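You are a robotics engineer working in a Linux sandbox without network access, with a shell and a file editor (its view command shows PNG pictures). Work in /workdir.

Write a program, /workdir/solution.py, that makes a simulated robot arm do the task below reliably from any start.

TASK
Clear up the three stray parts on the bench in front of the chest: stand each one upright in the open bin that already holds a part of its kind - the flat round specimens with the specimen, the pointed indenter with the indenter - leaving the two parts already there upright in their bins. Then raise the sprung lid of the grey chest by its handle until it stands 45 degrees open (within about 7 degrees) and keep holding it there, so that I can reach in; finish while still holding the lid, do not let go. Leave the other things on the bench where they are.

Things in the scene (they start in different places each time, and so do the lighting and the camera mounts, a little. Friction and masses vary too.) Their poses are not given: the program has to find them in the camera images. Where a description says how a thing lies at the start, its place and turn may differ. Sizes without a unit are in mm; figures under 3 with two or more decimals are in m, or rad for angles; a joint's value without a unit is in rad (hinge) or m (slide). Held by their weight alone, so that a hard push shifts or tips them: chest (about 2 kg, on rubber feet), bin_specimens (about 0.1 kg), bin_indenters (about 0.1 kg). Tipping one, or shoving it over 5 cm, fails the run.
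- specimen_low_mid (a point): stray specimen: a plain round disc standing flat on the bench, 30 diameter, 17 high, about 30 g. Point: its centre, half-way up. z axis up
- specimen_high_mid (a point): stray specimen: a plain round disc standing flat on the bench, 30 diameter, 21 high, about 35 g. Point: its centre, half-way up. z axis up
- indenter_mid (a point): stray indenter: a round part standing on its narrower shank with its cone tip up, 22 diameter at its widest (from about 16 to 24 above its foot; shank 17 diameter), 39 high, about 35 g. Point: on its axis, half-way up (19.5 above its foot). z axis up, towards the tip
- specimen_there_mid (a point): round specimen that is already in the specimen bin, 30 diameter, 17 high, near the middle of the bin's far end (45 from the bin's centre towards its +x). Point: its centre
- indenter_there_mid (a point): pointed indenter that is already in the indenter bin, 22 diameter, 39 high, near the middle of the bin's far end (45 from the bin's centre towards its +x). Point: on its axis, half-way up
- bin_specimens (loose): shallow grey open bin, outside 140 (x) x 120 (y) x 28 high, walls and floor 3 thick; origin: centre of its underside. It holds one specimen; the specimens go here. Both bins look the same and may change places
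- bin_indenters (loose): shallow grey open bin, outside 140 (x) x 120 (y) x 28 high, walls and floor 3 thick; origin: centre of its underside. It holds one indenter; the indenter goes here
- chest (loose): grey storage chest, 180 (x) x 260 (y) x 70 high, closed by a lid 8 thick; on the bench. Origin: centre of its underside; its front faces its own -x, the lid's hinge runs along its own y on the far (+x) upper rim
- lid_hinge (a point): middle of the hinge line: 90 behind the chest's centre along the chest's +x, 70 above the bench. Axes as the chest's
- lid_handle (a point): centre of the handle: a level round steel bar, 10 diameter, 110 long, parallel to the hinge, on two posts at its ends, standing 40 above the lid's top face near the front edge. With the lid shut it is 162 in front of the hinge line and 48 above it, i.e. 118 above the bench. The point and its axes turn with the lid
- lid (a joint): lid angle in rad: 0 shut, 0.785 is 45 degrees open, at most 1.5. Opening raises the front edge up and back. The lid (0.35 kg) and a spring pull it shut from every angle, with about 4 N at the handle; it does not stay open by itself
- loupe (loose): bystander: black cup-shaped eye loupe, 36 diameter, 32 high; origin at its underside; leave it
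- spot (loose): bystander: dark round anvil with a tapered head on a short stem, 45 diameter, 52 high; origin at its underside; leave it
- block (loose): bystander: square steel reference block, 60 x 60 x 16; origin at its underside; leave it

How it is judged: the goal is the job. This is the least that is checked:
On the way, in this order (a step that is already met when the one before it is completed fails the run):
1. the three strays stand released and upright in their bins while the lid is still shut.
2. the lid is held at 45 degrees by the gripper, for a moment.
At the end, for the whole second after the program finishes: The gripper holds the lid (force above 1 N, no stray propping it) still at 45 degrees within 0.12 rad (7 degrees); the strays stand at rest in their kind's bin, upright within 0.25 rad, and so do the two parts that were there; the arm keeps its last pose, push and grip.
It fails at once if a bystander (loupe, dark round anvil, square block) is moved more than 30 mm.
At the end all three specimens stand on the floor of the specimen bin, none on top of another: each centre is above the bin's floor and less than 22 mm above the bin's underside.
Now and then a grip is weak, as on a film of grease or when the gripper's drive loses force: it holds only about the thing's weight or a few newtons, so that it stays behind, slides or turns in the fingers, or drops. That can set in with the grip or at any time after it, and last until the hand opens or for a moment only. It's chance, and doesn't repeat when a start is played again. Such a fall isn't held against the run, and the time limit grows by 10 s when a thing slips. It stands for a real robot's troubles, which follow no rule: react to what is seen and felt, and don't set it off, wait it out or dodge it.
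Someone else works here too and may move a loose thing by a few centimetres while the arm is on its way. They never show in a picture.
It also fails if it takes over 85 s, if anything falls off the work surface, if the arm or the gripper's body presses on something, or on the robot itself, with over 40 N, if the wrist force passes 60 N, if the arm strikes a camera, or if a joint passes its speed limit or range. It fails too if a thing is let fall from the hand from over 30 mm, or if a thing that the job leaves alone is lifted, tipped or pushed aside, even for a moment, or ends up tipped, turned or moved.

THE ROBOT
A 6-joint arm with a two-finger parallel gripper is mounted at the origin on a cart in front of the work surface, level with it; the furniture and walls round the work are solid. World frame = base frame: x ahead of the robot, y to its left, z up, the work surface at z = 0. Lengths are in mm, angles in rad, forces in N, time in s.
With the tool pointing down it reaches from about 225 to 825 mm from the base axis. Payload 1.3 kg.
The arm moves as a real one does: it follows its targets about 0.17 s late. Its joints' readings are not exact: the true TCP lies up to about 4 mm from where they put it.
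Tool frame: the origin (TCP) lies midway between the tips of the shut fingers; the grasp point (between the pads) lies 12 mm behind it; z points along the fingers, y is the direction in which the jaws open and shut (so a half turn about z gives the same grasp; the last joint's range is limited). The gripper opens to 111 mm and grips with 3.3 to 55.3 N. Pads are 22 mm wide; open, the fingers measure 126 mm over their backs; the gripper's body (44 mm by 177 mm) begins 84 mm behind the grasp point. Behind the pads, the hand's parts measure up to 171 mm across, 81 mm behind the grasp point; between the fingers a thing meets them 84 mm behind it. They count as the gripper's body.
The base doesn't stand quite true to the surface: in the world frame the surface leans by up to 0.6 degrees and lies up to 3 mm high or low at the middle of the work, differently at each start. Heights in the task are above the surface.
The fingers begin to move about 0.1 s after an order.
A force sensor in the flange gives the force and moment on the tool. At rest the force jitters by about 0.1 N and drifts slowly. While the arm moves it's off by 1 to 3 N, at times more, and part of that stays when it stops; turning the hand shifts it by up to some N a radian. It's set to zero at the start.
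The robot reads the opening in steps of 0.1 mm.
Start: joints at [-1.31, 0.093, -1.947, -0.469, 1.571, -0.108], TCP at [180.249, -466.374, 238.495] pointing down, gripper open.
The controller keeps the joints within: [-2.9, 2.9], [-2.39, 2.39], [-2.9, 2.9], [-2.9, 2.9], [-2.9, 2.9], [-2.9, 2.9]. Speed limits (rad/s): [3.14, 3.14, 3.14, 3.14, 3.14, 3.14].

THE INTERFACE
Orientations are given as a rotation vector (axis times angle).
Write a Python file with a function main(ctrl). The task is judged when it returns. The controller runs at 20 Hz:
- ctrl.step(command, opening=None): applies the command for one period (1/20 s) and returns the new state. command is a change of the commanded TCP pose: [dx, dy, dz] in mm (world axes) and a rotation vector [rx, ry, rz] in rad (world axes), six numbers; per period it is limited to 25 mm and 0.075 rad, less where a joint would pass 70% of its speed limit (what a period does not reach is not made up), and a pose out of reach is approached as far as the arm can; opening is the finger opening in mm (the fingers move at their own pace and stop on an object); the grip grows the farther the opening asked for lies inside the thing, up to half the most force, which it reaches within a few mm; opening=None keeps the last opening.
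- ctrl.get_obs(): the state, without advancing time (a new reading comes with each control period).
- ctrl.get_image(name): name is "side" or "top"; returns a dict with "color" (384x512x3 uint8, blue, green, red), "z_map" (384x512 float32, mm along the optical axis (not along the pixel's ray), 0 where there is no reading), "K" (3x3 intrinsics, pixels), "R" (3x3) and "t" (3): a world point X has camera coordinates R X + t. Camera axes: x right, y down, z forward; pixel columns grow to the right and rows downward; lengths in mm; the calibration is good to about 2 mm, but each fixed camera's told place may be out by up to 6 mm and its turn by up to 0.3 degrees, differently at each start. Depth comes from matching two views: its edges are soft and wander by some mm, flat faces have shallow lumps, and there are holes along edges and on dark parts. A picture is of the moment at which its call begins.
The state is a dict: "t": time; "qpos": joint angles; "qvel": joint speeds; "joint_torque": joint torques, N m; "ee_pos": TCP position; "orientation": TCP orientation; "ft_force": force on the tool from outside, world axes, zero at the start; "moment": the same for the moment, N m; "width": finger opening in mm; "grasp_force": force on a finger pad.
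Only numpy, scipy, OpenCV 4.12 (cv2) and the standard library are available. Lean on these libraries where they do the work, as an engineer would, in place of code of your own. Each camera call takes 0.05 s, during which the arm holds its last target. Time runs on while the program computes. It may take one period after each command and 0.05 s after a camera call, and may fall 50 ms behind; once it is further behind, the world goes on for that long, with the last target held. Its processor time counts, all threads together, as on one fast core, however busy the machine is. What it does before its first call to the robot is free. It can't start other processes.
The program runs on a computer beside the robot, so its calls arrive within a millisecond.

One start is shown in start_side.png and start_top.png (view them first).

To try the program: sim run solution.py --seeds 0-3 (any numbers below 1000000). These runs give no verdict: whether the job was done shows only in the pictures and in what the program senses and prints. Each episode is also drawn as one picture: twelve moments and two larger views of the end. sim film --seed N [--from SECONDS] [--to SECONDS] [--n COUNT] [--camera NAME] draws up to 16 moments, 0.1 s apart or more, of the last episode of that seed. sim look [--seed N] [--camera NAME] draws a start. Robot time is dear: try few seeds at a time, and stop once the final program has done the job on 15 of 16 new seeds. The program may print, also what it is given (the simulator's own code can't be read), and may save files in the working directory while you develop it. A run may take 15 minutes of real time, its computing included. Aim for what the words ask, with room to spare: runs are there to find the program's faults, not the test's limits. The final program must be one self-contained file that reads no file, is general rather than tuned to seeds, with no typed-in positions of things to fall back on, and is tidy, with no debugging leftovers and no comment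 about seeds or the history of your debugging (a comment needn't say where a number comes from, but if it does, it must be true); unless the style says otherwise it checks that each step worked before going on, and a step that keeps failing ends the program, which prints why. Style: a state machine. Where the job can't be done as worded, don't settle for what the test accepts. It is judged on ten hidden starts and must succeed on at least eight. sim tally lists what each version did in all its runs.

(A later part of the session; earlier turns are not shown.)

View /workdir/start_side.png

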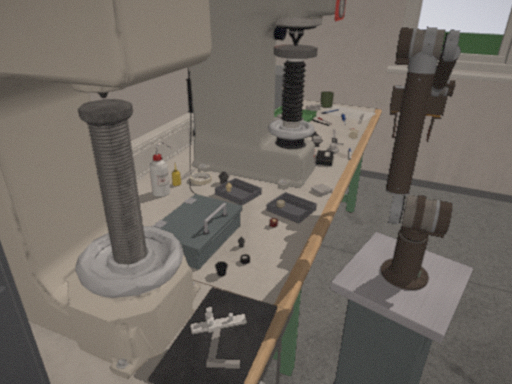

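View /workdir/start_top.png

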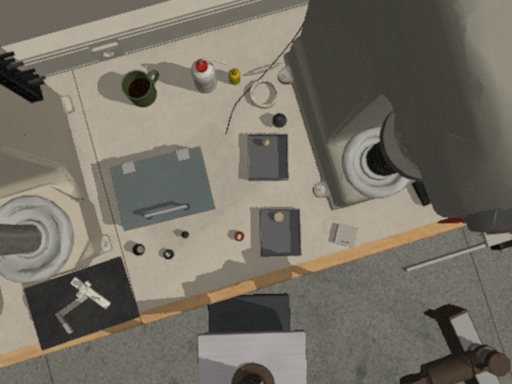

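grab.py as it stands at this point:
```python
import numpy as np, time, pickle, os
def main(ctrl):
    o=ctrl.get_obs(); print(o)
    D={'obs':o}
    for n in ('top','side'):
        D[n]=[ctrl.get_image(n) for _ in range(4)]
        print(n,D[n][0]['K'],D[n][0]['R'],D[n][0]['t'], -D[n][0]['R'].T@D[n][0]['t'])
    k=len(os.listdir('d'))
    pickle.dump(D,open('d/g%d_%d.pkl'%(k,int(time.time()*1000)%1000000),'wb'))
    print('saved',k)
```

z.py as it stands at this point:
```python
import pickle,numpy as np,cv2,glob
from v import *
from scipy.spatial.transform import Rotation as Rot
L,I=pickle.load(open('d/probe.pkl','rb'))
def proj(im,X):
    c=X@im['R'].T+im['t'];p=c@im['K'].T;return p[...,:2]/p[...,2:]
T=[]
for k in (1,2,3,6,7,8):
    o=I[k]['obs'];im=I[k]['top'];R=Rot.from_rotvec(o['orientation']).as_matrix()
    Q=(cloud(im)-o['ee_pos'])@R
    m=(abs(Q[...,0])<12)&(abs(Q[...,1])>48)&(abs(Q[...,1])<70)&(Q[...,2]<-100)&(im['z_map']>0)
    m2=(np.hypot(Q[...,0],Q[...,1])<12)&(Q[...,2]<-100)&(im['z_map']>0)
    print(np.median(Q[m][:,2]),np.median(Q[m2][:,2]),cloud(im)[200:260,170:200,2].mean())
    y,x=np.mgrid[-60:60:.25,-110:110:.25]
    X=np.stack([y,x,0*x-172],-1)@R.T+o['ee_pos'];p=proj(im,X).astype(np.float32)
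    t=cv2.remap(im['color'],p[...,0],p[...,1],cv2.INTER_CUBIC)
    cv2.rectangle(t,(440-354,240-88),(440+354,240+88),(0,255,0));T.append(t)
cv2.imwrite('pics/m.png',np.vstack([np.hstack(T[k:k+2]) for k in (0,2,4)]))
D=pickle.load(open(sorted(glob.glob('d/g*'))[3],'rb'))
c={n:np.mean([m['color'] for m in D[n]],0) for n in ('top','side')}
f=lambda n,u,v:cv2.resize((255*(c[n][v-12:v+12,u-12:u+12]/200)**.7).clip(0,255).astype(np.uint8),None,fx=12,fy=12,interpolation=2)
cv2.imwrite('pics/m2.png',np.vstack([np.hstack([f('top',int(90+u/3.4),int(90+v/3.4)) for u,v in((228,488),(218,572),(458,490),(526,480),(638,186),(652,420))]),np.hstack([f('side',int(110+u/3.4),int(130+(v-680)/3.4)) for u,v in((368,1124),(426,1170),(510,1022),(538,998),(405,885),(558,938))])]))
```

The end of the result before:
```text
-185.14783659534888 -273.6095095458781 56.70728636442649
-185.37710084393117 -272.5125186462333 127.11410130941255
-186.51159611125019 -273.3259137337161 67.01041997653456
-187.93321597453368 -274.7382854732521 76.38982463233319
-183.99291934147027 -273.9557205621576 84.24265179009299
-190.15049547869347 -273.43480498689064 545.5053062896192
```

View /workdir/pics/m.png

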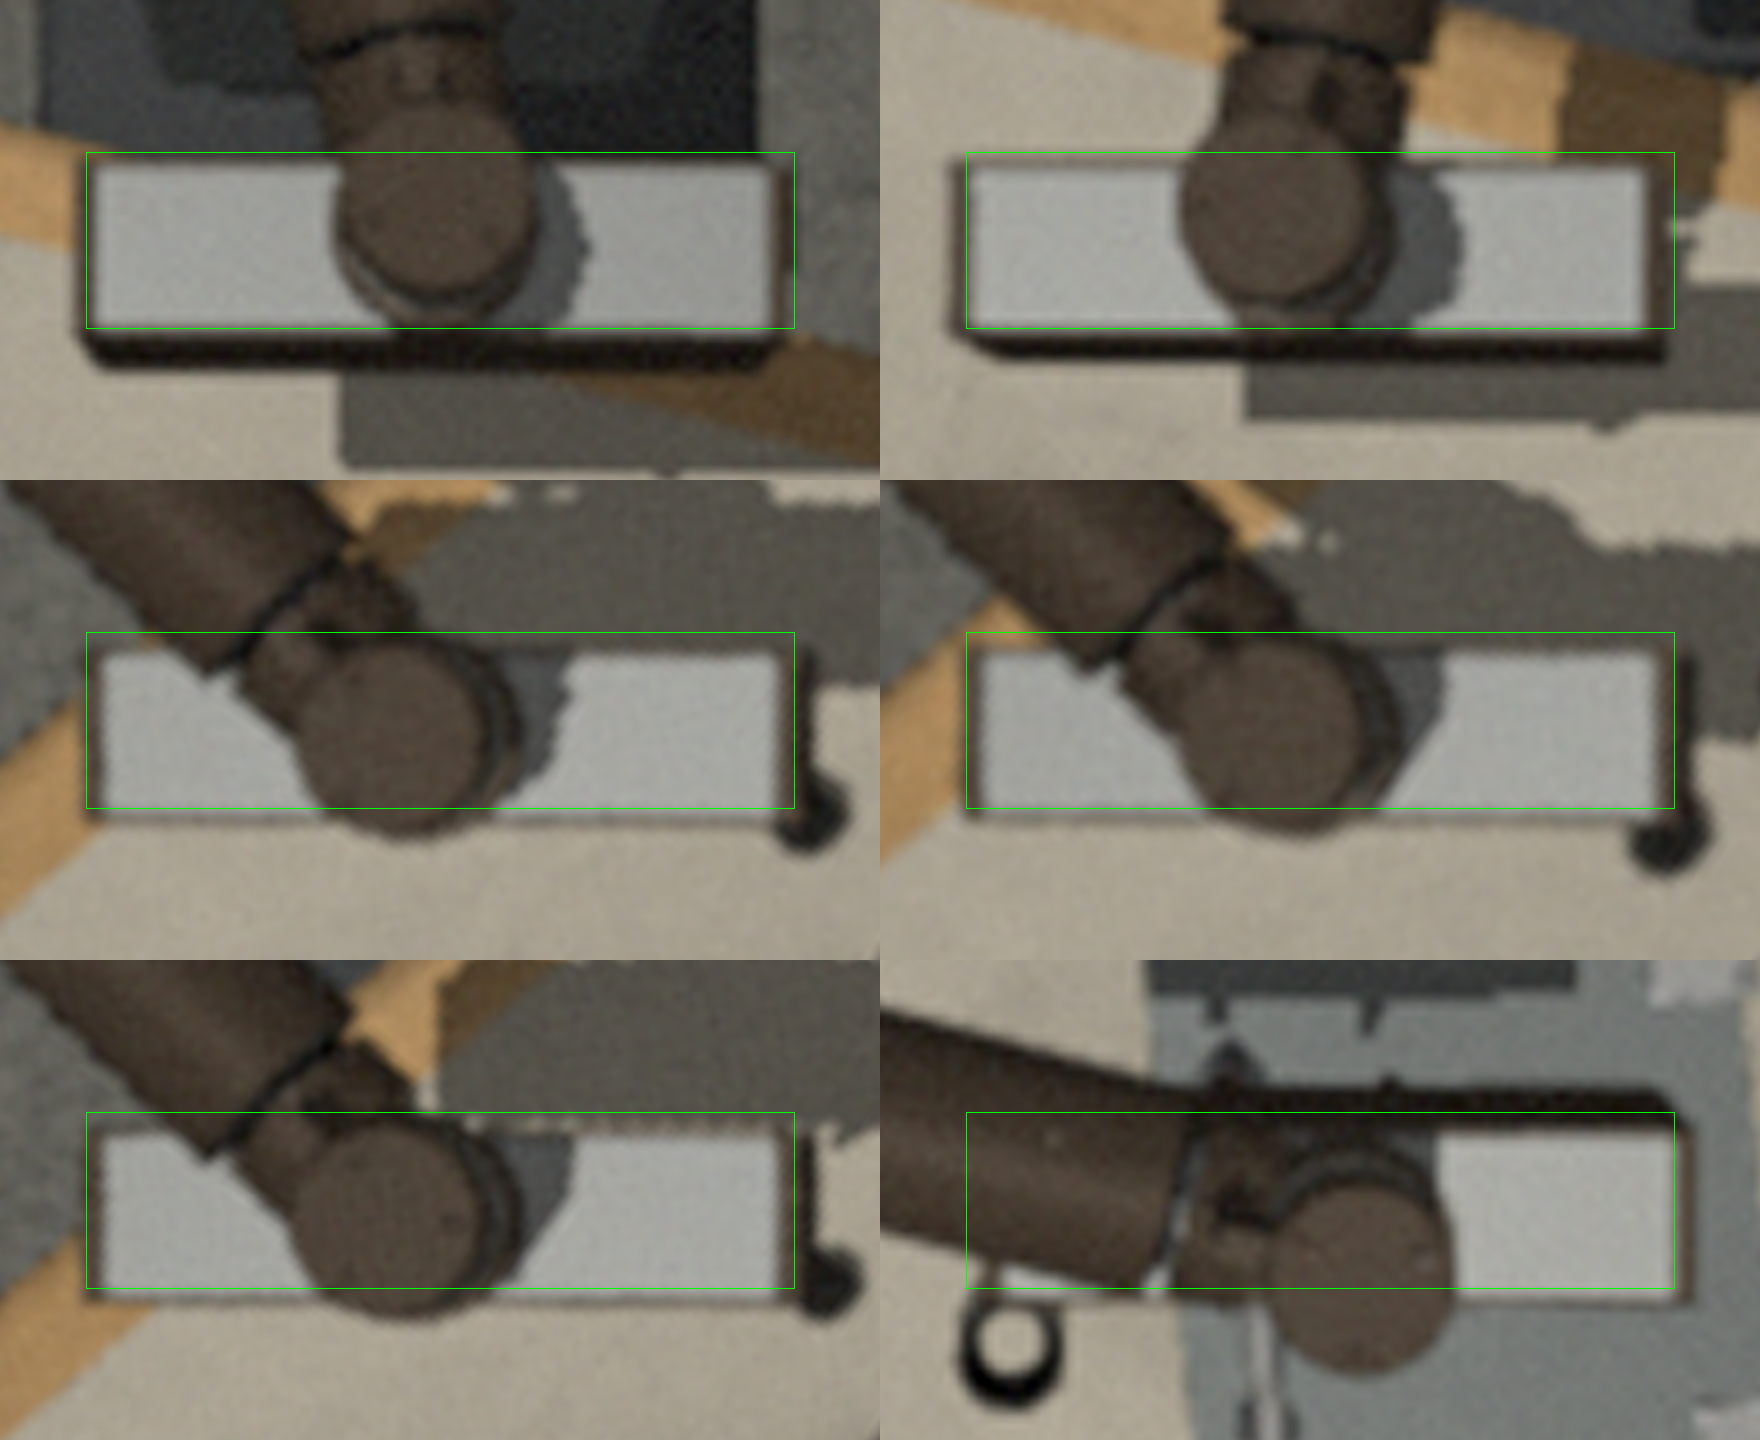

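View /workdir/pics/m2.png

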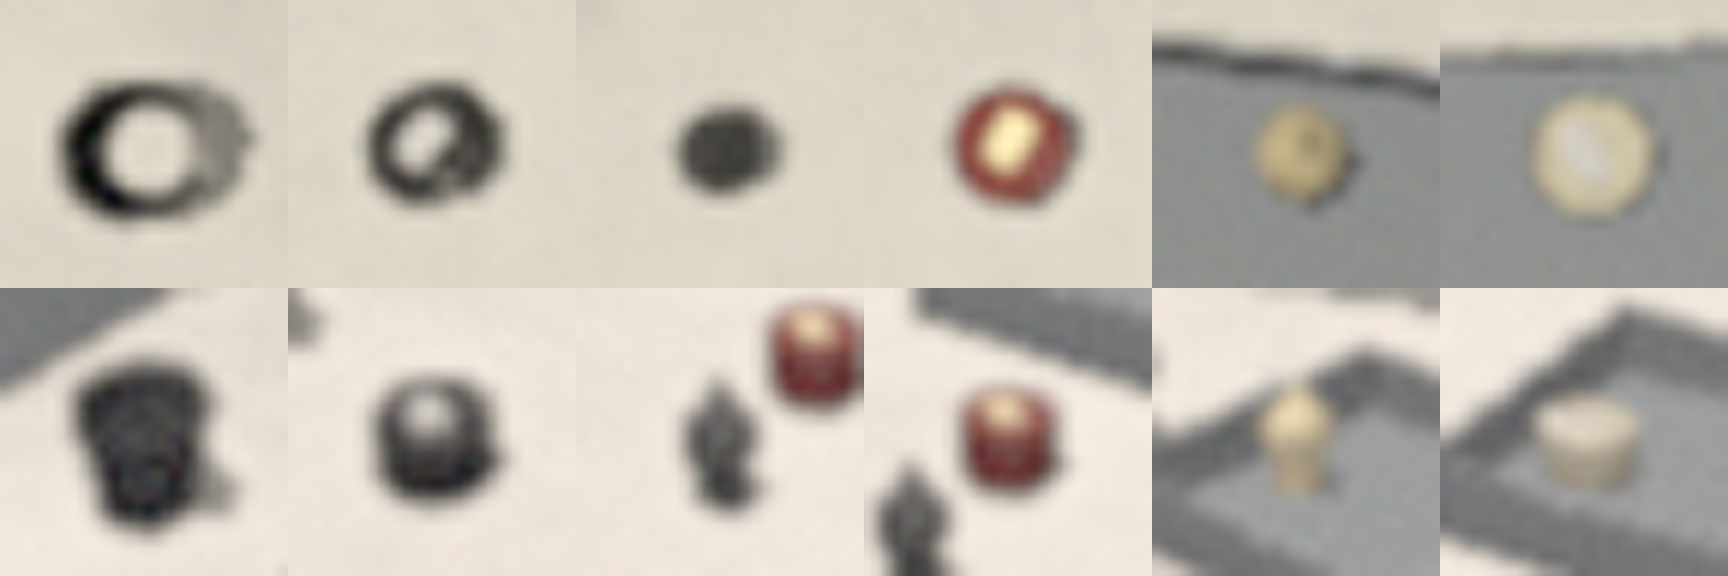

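```bash
cd /workdir; sed -i 's/; print(o)//; /print(n,/d; s/range(4)/range(3)/' grab.py; sim run grab.py --seeds 4-15 | grep -E "^seed|saved" | paste - -; ls d
```

```text
seed 4: ran (1.6 s)	    saved 7
seed 5: ran (1.6 s)	    saved 5
seed 6: ran (1.6 s)	    saved 6
seed 7: ran (1.6 s)	    saved 8
seed 8: ran (1.6 s)	    saved 9
seed 9: ran (1.6 s)	    saved 11
seed 10: ran (1.6 s)	    saved 10
seed 11: ran (1.6 s)	    saved 12
seed 12: ran (1.6 s)	    saved 13
seed 13: ran (1.6 s)	    saved 15
seed 14: ran (1.6 s)	    saved 14
seed 15: ran (1.6 s)	    saved 16
g0_911493.pkl
g10_265801.pkl
g11_266234.pkl
g12_266954.pkl
g13_278816.pkl
g14_279106.pkl
g15_280572.pkl
g16_282776.pkl
g1_911527.pkl
g2_911611.pkl
g3_911770.pkl
g5_256017.pkl
g6_256057.pkl
g7_256215.pkl
g8_258037.pkl
g9_265488.pkl
probe.pkl
```

```bash
cd /workdir; cat > per.py <<'E'
from dataclasses import dataclass, field

import cv2
import numpy as np
from scipy.optimize import linear_sum_assignment
from scipy.spatial.transform import Rotation

cv2.setNumThreads(1)

# ---------------------------------------------------------------- the things (mm)

# Round things as (radius, height above the foot) rings.
PROFILES = {
    "specimen": [(15, 0), (15, 19)],
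    "indenter": [(8.5, 0), (11, 16), (11, 24), (0.5, 39)],
    "loupe": [(14, 0), (18, 32)],
    "anvil": [(10, 0), (22.5, 20), (22.5, 36), (10, 52)],
}
STRAYS = ("specimen", "specimen", "indenter")
BYSTANDERS = ("loupe", "anvil")
BIN_HALF, BIN_HEIGHT, BIN_FLOOR, RESIDENT_X = (70, 60), 28, 3, 45
CHEST_HALF, LID_TOP = (90, 130), 78
HINGE = np.array([90.0, 0.0, 70.0])          # in the chest's frame
HANDLE_ARM = np.array([-162.0, 0.0, 48.0])   # hinge to handle, lid shut
HANDLE_HALF, HANDLE_DIAMETER = 55, 10
REACH = (225, 825)
PLATE_HALF, PLATE_BEHIND = (20.7, 84), 182   # light plate on the back of the hand
UP = np.array([0.0, 0.0, 1.0])


class Failure(Exception):
    """The job cannot go on; the message says why."""


def heading(yaw):
    return np.array([np.cos(yaw), np.sin(yaw), 0.0])


def turn(yaw):
    return Rotation.from_rotvec(yaw * UP)


def grid(reach, step):
    """Square grid of (x, y) offsets about zero."""
    axis = step * np.arange(-int(reach / step), int(reach / step) + 1)
    return np.stack(np.meshgrid(axis, axis), -1).reshape(-1, 2)


def rectangle(half, *heights):
    return np.array([(sx * half[0], sy * half[1], z) for z in heights
                     for sx, sy in ((-1, -1), (1, -1), (1, 1), (-1, 1))], float)


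def round_body(kind, lying=False):
    """Surface points of a round thing, upright or lying with its top towards +x."""
    a = np.linspace(0, 2 * np.pi, 24, endpoint=False)
    points = np.vstack([np.c_[r * np.cos(a), r * np.sin(a), np.full_like(a, z)]
                        for r, z in PROFILES[kind]])
    if lying:
        points = (points - UP * points[:, 2].max() / 2)[:, [2, 1, 0]]
        points[:, 2] -= points[:, 2].min()
    return points


@dataclass
class Thing:
    kind: str
    pos: np.ndarray          # centre of its footprint; z is what it stands on
    yaw: float = 0.0
    score: float = 0.0       # how well its outline matched the picture
    lying: bool = False

    def to_bench(self, points):
        return turn(self.yaw).apply(points) + self.pos

    def to_own(self, points):
        return turn(-self.yaw).apply(points - self.pos)


# ---------------------------------------------------------------- pictures
# The bench frame has the top camera's x and y, and z measured from the bench.

def depth_points(image, depth):
    v, u = np.indices(depth.shape, dtype=np.float32)
    k = image["K"]
    rays = np.stack([(u - k[0, 2]) / k[0, 0], (v - k[1, 2]) / k[1, 1], np.ones_like(u)], -1)
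    return (rays * depth[..., None] - image["t"]) @ image["R"]


def in_reach(points):
    radius = np.hypot(points[..., 0], points[..., 1])
    return (radius > REACH[0]) & (radius < REACH[1]) & (points[..., 0] > 0)


def fit_bench(image):
    """Coefficients of the bench plane z = a x + b y + c in a depth picture."""
    points = depth_points(image, image["z_map"])[image["z_map"] > 0]
    points = points[in_reach(points) & (abs(points[:, 2]) < 35)]
    design = np.c_[points[:, :2], np.ones(len(points))]
    plane = np.array([0, 0, np.median(points[:, 2])])
    for band in (14, 10, 8, 8):
        near = abs(design @ plane - points[:, 2]) < band
        plane = np.linalg.lstsq(design[near], points[near, 2], rcond=None)[0]
    return plane


def sample(picture, pixels):
    return cv2.remap(picture, pixels.astype(np.float32), None, cv2.INTER_LINEAR,
                     borderMode=cv2.BORDER_REPLICATE)


class View:
    """A few averaged frames of one camera, and outline matching on them."""

    def __init__(self, images, plane):
        image = images[0]
        self.color = np.mean([i["color"] for i in images], 0, dtype=np.float32)
        self.grey = (self.color[..., 0] + self.color[..., 1]) / 2   # red parts look dark too
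        self.light = cv2.dilate(self.grey, np.ones((5, 5))) + 5
        depths = np.array([i["z_map"] for i in images])
        count = (depths > 0).sum(0).astype(np.float32)
        self.valid = count > 0
        self.points = depth_points(image, depths.sum(0) / np.maximum(count, 1))
        self.points[..., 2] -= self.points[..., :2] @ plane[:2] + plane[2]
        self.height = np.where(self.valid, self.points[..., 2], 0).astype(np.float32)
        shear = np.eye(4)
        shear[2, [0, 1, 3]] = plane
        self.matrix = image["K"] @ np.c_[image["R"], image["t"]] @ shear
        self.eye = -image["R"].T @ image["t"]

    def project(self, points):
        pixels = points @ self.matrix[:, :3].T + self.matrix[:, 3]
        return pixels[..., :2] / pixels[..., 2:]

    def at(self, picture, points):
        return sample(picture, self.project(np.atleast_2d(points))[:, None])[:, 0]

    def clear_of(self, height):
        """1 where nothing taller than `height` covers the pixel, else 0."""
        return 1 - cv2.dilate((self.height > height).astype(np.float32), np.ones((5, 5)))

    # Edge measures: each rates outline samples `at` with outward pixel normals `out`.

    def dark_edge(self, at, out):
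        return (sample(self.grey, at + out) - sample(self.grey, at - out)) / sample(self.light, at)

    def light_edge(self, at, out):
        return -self.dark_edge(at, out)

    def faint_edge(self, at, out):
        return np.tanh(self.dark_edge(at, 1.3 * out) / 0.2)

    def color_edge(self, at, out):
        step = np.linalg.norm(sample(self.color, at + out) - sample(self.color, at - out), axis=-1)
        return np.tanh(step / sample(self.light, at) / 0.35)

    def lid_edge(self, at, out):
        inner, outer = (np.clip(sample(self.height, at + s * out) / LID_TOP, 0, 1) for s in (-3, 3))
        return inner - outer

    def outline(self, points, count):
        """Evenly spaced pixels and outward normals on the silhouette of a convex body."""
        hull = cv2.convexHull(self.project(points).astype(np.float32))[:, 0]
        edges = np.roll(hull, -1, 0) - hull
        lengths = np.linalg.norm(edges, axis=1)
        ends = np.cumsum(lengths)
        along = (np.arange(count) + 0.5) / count * ends[-1]
        i = np.searchsorted(ends, along)
        tangents = edges[i] / lengths[i, None]
        pixels = hull[i] + tangents * (along - ends[i] + lengths[i])[:, None]
        return pixels, np.c_[tangents[:, 1], -tangents[:, 0]].astype(np.float32)

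    def rate(self, body, pos, yaw, offsets, edge, clear=None):
        """Mean edge strength round `body` for each (x, y) offset from `pos`."""
        points = turn(yaw).apply(body) + pos
        pixels, out = self.outline(points, 48 if np.ptp(body[:, 1]) > 60 else 24)
        middle = points.mean(0)
        shifts = self.project(middle + np.c_[offsets, np.zeros(len(offsets))]) - self.project(middle)
        at = (pixels + shifts[:, None]).astype(np.float32)
        strength = edge(at, out)
        if clear is None:
            return strength.mean(1)
        weight = sample(clear, at)
        return (strength * weight).sum(1) / np.maximum(weight.sum(1), 0.6 * len(out))

    def match(self, body, guess, edge, reach, step, turns=(0,), clear=None):
        """The best fit of `body` within `reach` of the guess, over the given turns."""
        offsets = grid(reach, step)
        scores = np.array([self.rate(body, guess.pos, guess.yaw + t, offsets, edge, clear)
                           for t in turns])
        t, i = np.unravel_index(scores.argmax(), scores.shape)
        return Thing(guess.kind, guess.pos + np.r_[offsets[i], 0], guess.yaw + turns[t],
                     float(scores[t, i]), guess.lying)


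def degrees(limit, step):
    return np.radians(np.arange(-limit, limit + step / 2, step))


def peaks(spots, scores, count, apart):
    """The best-scoring spots that lie at least `apart` from each other."""
    scores, found = scores.copy(), []
    for _ in range(count):
        found.append(int(scores.argmax()))
        scores[np.linalg.norm(spots - spots[found[-1]], axis=1) < apart] = -np.inf
    return found


def bench_spots(view, step, below):
    """Grid of places within reach at which the top view shows nothing above `below`."""
    spots = grid(REACH[1], step)
    spots = np.c_[spots, np.zeros(len(spots))][in_reach(spots)]
    height = view.at(view.height, spots)
    return spots[(height > -25) & (height < below)]


# ---------------------------------------------------------------- finding the things

def track_chest(top, guess, turn_limit=20):
    lid, clear = rectangle(CHEST_HALF, LID_TOP), top.clear_of(135)
    rough = top.match(lid, guess, top.lid_edge, 70, 5, degrees(turn_limit, 4), clear)
    if rough.score < 0.5:
        raise Failure("the chest's lid is not to be seen")
    fine = top.match(lid, rough, top.color_edge, 9, 1.5, degrees(4, 1), clear)
    return top.match(lid, fine, top.color_edge, 1.5, 0.5, degrees(0.6, 0.3), clear)


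def find_chest(top):
    spots = bench_spots(top, 10, 130) + LID_TOP * UP
    lid_level = cv2.blur((abs(top.height - LID_TOP) < 15).astype(np.float32), (55, 55))
    centre = spots[top.at(lid_level, spots).argmax()] - LID_TOP * UP
    chest = track_chest(top, Thing("chest", centre), 88)
    if heading(chest.yaw) @ chest.pos < 0:      # the front faces the robot
        chest.yaw += np.pi
    return chest


def track_bin(top, guess, reach=60):
    body, clear = rectangle(BIN_HALF, 0, BIN_HEIGHT), top.clear_of(60)
    near = top.match(body, guess, top.faint_edge, 6, 1.5, degrees(4, 1), clear)
    far = top.match(body, guess, top.faint_edge, reach, 4, degrees(20, 4), clear)
    far = top.match(body, far, top.faint_edge, 4, 1, degrees(3, 1), clear)
    return far if far.score > near.score + 0.05 else near


def find_resident(top, bin_, kind):
    """The best fit of a part of this kind at either end of a bin."""
    ends = bin_.to_bench(np.array([[RESIDENT_X, 0, BIN_FLOOR], [-RESIDENT_X, 0, BIN_FLOOR]]))
    return max((top.match(round_body(kind), Thing(kind, end), top.tint_edge, 12, 1) for end in ends),
               key=lambda thing: thing.score)


def find_bins(top):
    """Both bins and the parts in them, each keyed by the kind of part."""
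    spots, body = bench_spots(top, 6, 40), rectangle(BIN_HALF, BIN_HEIGHT / 2)
    centre, yaws = spots.mean(0), degrees(87, 6)
    scores = np.array([top.rate(body, centre, yaw, (spots - centre)[:, :2], top.faint_edge)
                       for yaw in yaws])
    found = [track_bin(top, Thing("bin", spots[i], yaws[scores[:, i].argmax()]), 8)
             for i in peaks(spots, scores.max(0), 5, 100)]
    found = sorted(found, key=lambda thing: -thing.score)
    print([round(f.score,2) for f in found])
    return found[:2]
E
cat > t1.py <<'E'
from per import *
import pickle,glob,time
def tint(self,at,out):
    if not hasattr(self,'tint'):
        c=self.color; self.tint=((c[...,1]+c[...,2])/2-c[...,0])/self.light
    return np.tanh((sample(self.tint,at-out)-sample(self.tint,at+out))/.15)
View.tint_edge=tint
T=[]
for f in sorted(glob.glob('d/g*')):
    D=pickle.load(open(f,'rb'));t=time.process_time()
    pl=fit_bench(D['top'][0]);top=View(D['top'][:3],pl);t1=time.process_time()
    ch=find_chest(top);t2=time.process_time();bs=find_bins(top);t3=time.process_time()
    print(f,pl.round(4),ch.pos.round(),round(np.degrees(ch.yaw),1),round(ch.score,2),np.diff([t,t1,t2,t3]).round(2))
    for e in (tint,View.color_edge):
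        View.tint_edge=e
        print('   ',[[round(find_resident(top,b,k).score,2) for k in ('specimen','indenter')] for b in bs])
    im=cv2.resize(top.color.astype(np.uint8),None,fx=2,fy=2,interpolation=2)
    def draw(P,c):
        h=cv2.convexHull(top.project(P).astype(np.float32));cv2.polylines(im,[((h*2+.5)*16).astype(np.int32)],True,c,1,cv2.LINE_AA,4)
    draw(ch.to_bench(rectangle(CHEST_HALF,78)),(0,255,0));draw(ch.to_bench(rectangle((5,55),118)+[-72,0,0]),(0,0,255))
    for b in bs: draw(b.to_bench(rectangle(BIN_HALF,0,28)),(0,255,0))
    T.append(im[210:570,170:670])
cv2.imwrite('pics/m.png',np.vstack([np.hstack(T[k:k+4]) for k in range(0,16,4)]))
E
export OMP_NUM_THREADS=1; python3 t1.py
```

View /workdir/pics/m.png

```text
[0.98, 0.97, 0.51, 0.44, 0.32]
d/g0_911493.pkl [-0.0076  0.0061  3.16  ] [644. 302.   0.] 10.3 0.74 [0.05 0.06 0.62]
    [[0.88, 0.4], [0.5, 0.97]]
    [[0.9, 0.8], [0.69, 0.79]]
[0.94, 0.92, 0.49, 0.49, 0.4]
d/g10_265801.pkl [-8.8000e-03  8.5000e-03  8.8172e+00] [620. 265.   0.] -12.3 0.67 [0.03 0.07 0.6 ]
    [[0.45, 0.95], [0.77, 0.33]]
    [[0.61, 0.66], [0.71, 0.77]]
[0.94, 0.92, 0.5, 0.48, 0.36]
d/g11_266234.pkl [-5.8000e-03 -2.2000e-03  2.6038e+00] [626. 275.   0.] 7.0 0.68 [0.02 0.07 0.62]
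    [[0.73, 0.26], [0.45, 0.93]]
    [[0.79, 0.84], [0.75, 0.76]]
[0.87, 0.82, 0.49, 0.47, 0.12]
d/g12_266954.pkl [ 1.0000e-04 -3.8000e-03  2.9984e+00] [602. 246.   0.] -5.4 0.71 [0.03 0.06 0.61]
    [[0.6, 0.95], [0.86, 0.4]]
    [[0.68, 0.84], [0.95, 0.87]]
[0.98, 0.98, 0.53, 0.49, 0.43]
d/g13_278816.pkl [ 0.0077 -0.0014  0.122 ] [649. 190.   0.] -23.6 0.63 [0.02 0.06 0.6 ]
    [[0.42, 0.96], [0.79, 0.3]]
    [[0.69, 0.71], [0.82, 0.8]]
[0.95, 0.94, 0.55, 0.47, 0.41]
d/g14_279106.pkl [ 6.0000e-03 -2.9000e-03 -3.8704e+00] [638. 228.   0.] 8.3 0.55 [0.02 0.07 0.63]
    [[0.84, 0.36], [0.45, 0.96]]
    [[0.81, 0.82], [0.63, 0.81]]
[0.94, 0.93, 0.51, 0.46, 0.41]
d/g15_280572.pkl [-3.0000e-03  5.4000e-03  7.0452e+00] [656. 266.   0.] 1.3 0.58 [0.02 0.07 0.61]
    [[0.77, 0.32], [0.4, 0.94]]
    [[0.73, 0.78], [0.48, 0.57]]
[0.92, 0.91, 0.48, 0.45, 0.12]
d/g16_282776.pkl [-0.0014  0.0115  1.3791] [618. 232.   0.] -13.4 0.58 [0.02 0.06 0.6 ]
    [[0.35, 0.88], [0.63, 0.23]]
    [[0.62, 0.72], [0.75, 0.75]]
[0.91, 0.91, 0.52, 0.51, 0.38]
d/g1_911527.pkl [ 0.0078 -0.     -3.8246] [586. 232.   0.] 2.0 0.61 [0.02 0.07 0.61]
    [[0.8, 0.36], [0.38, 0.94]]
    [[0.6, 0.75], [0.61, 0.78]]
[0.9, 0.9, 0.55, 0.48, 0.42]
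d/g2_911611.pkl [3.4000e-03 1.0400e-02 8.5821e+00] [552. 176.   0.] -12.0 0.64 [0.03 0.07 0.6 ]
    [[0.47, 0.93], [0.82, 0.38]]
    [[0.8, 0.87], [0.85, 0.83]]
[0.98, 0.98, 0.52, 0.48, 0.45]
d/g3_911770.pkl [-2.8000e-03  6.6000e-03  7.2209e+00] [578. 252.   0.] -6.3 0.54 [0.03 0.07 0.6 ]
    [[0.5, 0.96], [0.84, 0.35]]
    [[0.65, 0.76], [0.84, 0.79]]
[0.96, 0.95, 0.49, 0.49, 0.48]
d/g5_256017.pkl [-0.0036  0.0091 -1.6808] [644. 188.   0.] -12.0 0.57 [0.02 0.07 0.59]
    [[0.41, 0.94], [0.67, 0.26]]
    [[0.68, 0.74], [0.8, 0.82]]
[0.95, 0.94, 0.48, 0.48, 0.19]
d/g6_256057.pkl [-4.6000e-03  4.0000e-04  7.4984e+00] [610. 242.   0.] -6.0 0.56 [0.03 0.06 0.61]
    [[0.44, 0.93], [0.73, 0.25]]
    [[0.55, 0.63], [0.83, 0.81]]
[0.97, 0.97, 0.54, 0.44, 0.44]
d/g7_256215.pkl [-1.2200e-02 -2.5000e-03  7.0557e+00] [607. 224.   0.] -6.7 0.55 [0.02 0.07 0.63]
    [[0.49, 0.97], [0.78, 0.27]]
    [[0.64, 0.72], [0.75, 0.76]]
[0.98, 0.98, 0.56, 0.52, 0.5]
d/g8_258037.pkl [ 0.0077  0.0103 -4.4786] [614. 181.   0.] -7.3 0.46 [0.03 0.07 0.61]
    [[0.45, 0.97], [0.8, 0.32]]
    [[0.66, 0.74], [0.86, 0.79]]
[0.94, 0.93, 0.53, 0.48, 0.19]
d/g9_265488.pkl [-3.4000e-03  3.0000e-04  5.8699e+00] [610. 222.   0.] 7.3 0.62 [0.02 0.06 0.61]
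    [[0.4, 0.92], [0.73, 0.28]]
    [[0.66, 0.75], [0.71, 0.76]]
```

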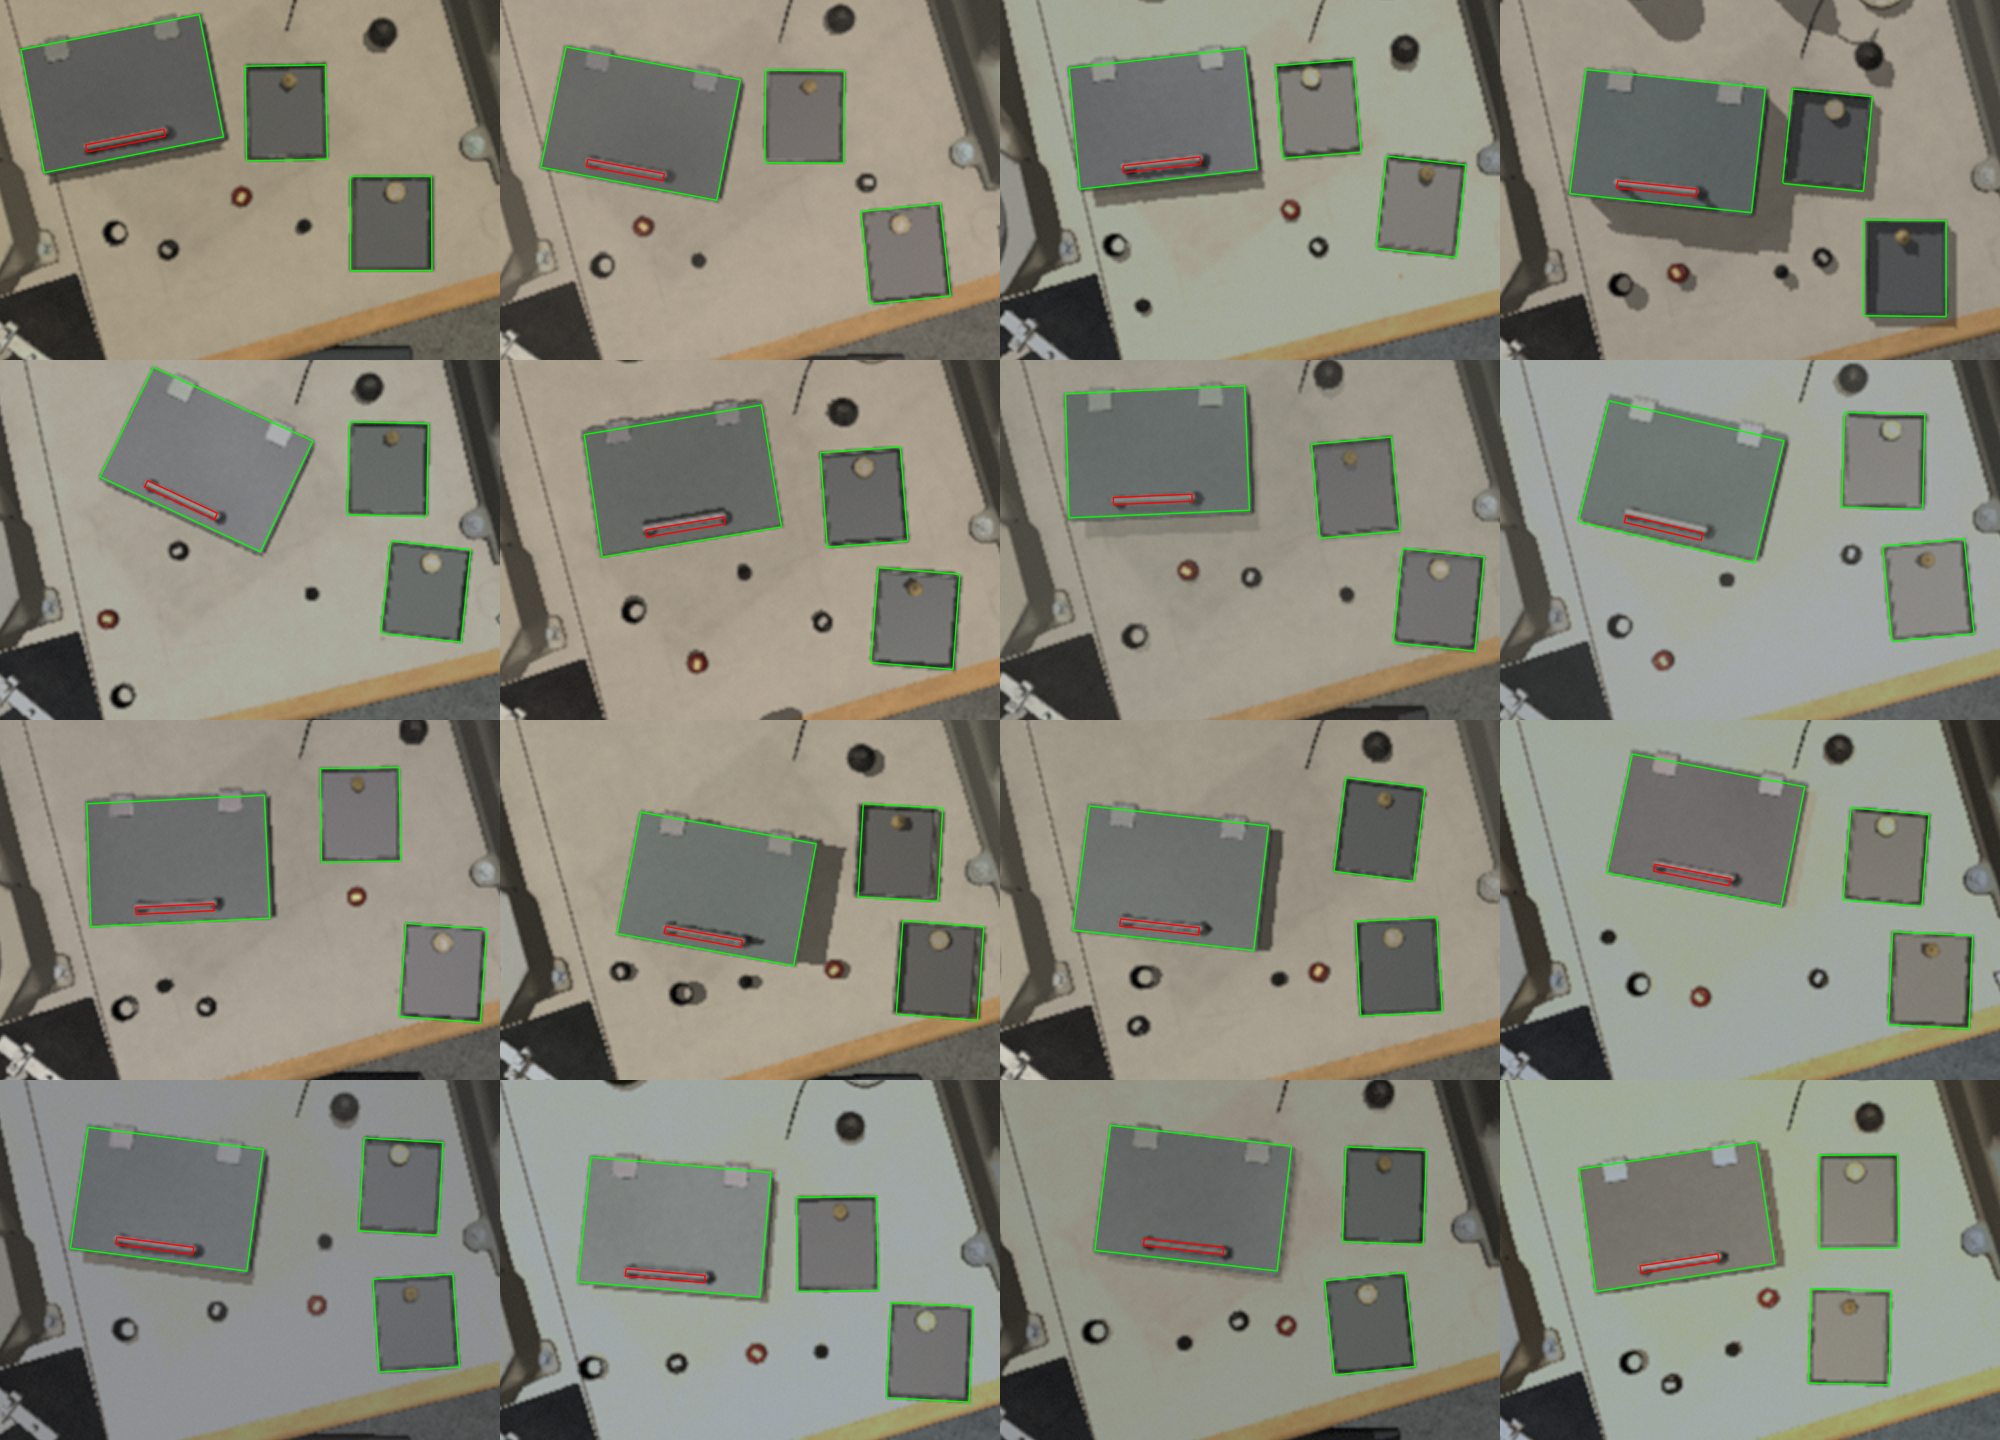

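```bash
cd /workdir; cat > t2.py <<'E'
from per import *
import pickle,glob,time
T=[]
for f in sorted(glob.glob('d/g*')):
    D=pickle.load(open(f,'rb'))
    pl=fit_bench(D['top'][0]);top=View(D['top'][:3],pl)
    ch=find_chest(top)
    def rect(z):
        x,y=np.mgrid[115:-115:-.5,155:-155:-.5]
        P=ch.to_bench(np.c_[x.ravel(),y.ravel(),0*x.ravel()+z]); return x,y,sample(top.color,top.project(P).reshape(*x.shape,2))
    x,y,c=rect(78);lid=np.median(c[150:250,200:400],(0,1));d=np.linalg.norm(c-lid,axis=-1)
    px=np.median(d[:,220:400],1);py=np.median(d[130:330],0)
    def cross(p,ax,start,s):
        i=start
        pk=p[i:i+s*50:s].max()
        while p[i]<min(pk*.5,25):i+=s
        return ax[i]
    e=[cross(px,x[:,0],75,-1),cross(px,x[:,0],400,1),cross(py,y[0],75,-1),cross(py,y[0],545,1)]
    _,_,c2=rect(118);g=c2[340:400,230:390].mean((1,2))
    print(e,e[0]-e[1],e[2]-e[3],'handle',x[340+g.argmax(),0], np.median(top.at(top.height,ch.to_bench(np.c_[grid(50,5),np.full(441,78)]))).round(1))
    T.append(cv2.resize(c2,None,fx=.75,fy=.75).astype(np.uint8))
cv2.imwrite('pics/m.png',np.vstack([np.hstack(T[k:k+4]) for k in range(0,16,4)]))
E
export OMP_NUM_THREADS=1; python3 t2.py
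```

View /workdir/pics/m.png

```text
[np.float64(90.5), np.float64(-92.5), np.float64(130.0), np.float64(-132.0)] 183.0 262.0 handle -68.0 75.1
[np.float64(92.0), np.float64(-92.0), np.float64(131.0), np.float64(-131.5)] 184.0 262.5 handle -68.5 75.8
[np.float64(92.0), np.float64(-85.0), np.float64(131.5), np.float64(-131.5)] 177.0 263.0 handle -67.5 75.9
[np.float64(90.0), np.float64(-89.0), np.float64(130.0), np.float64(-130.5)] 179.0 260.5 handle -69.0 77.4
[np.float64(92.0), np.float64(-92.5), np.float64(131.5), np.float64(-132.0)] 184.5 263.5 handle -70.5 76.3
[np.float64(99.5), np.float64(-90.0), np.float64(132.0), np.float64(-132.5)] 189.5 264.5 handle -64.5 77.9
[np.float64(90.5), np.float64(-98.0), np.float64(131.0), np.float64(-131.5)] 188.5 262.5 handle -70.5 75.0
[np.float64(99.0), np.float64(-89.5), np.float64(131.0), np.float64(-131.5)] 188.5 262.5 handle -61.5 77.0
[np.float64(97.0), np.float64(-90.0), np.float64(132.0), np.float64(-131.5)] 187.0 263.5 handle -65.5 77.7
[np.float64(93.5), np.float64(-91.0), np.float64(131.0), np.float64(-131.0)] 184.5 262.0 handle -68.0 75.0
[np.float64(95.0), np.float64(-92.0), np.float64(131.5), np.float64(-131.5)] 187.0 263.0 handle -68.0 77.5
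[np.float64(96.0), np.float64(-90.5), np.float64(130.5), np.float64(-133.0)] 186.5 263.5 handle -65.0 78.3
[np.float64(93.0), np.float64(-92.5), np.float64(132.5), np.float64(-132.0)] 185.5 264.5 handle -69.0 77.3
[np.float64(95.0), np.float64(-92.0), np.float64(133.0), np.float64(-131.0)] 187.0 264.0 handle -68.5 77.8
[np.float64(90.0), np.float64(-99.0), np.float64(131.0), np.float64(-139.0)] 189.0 270.0 handle -72.5 77.8
[np.float64(91.5), np.float64(-93.0), np.float64(130.5), np.float64(-133.0)] 184.5 263.5 handle -69.5 75.6
```

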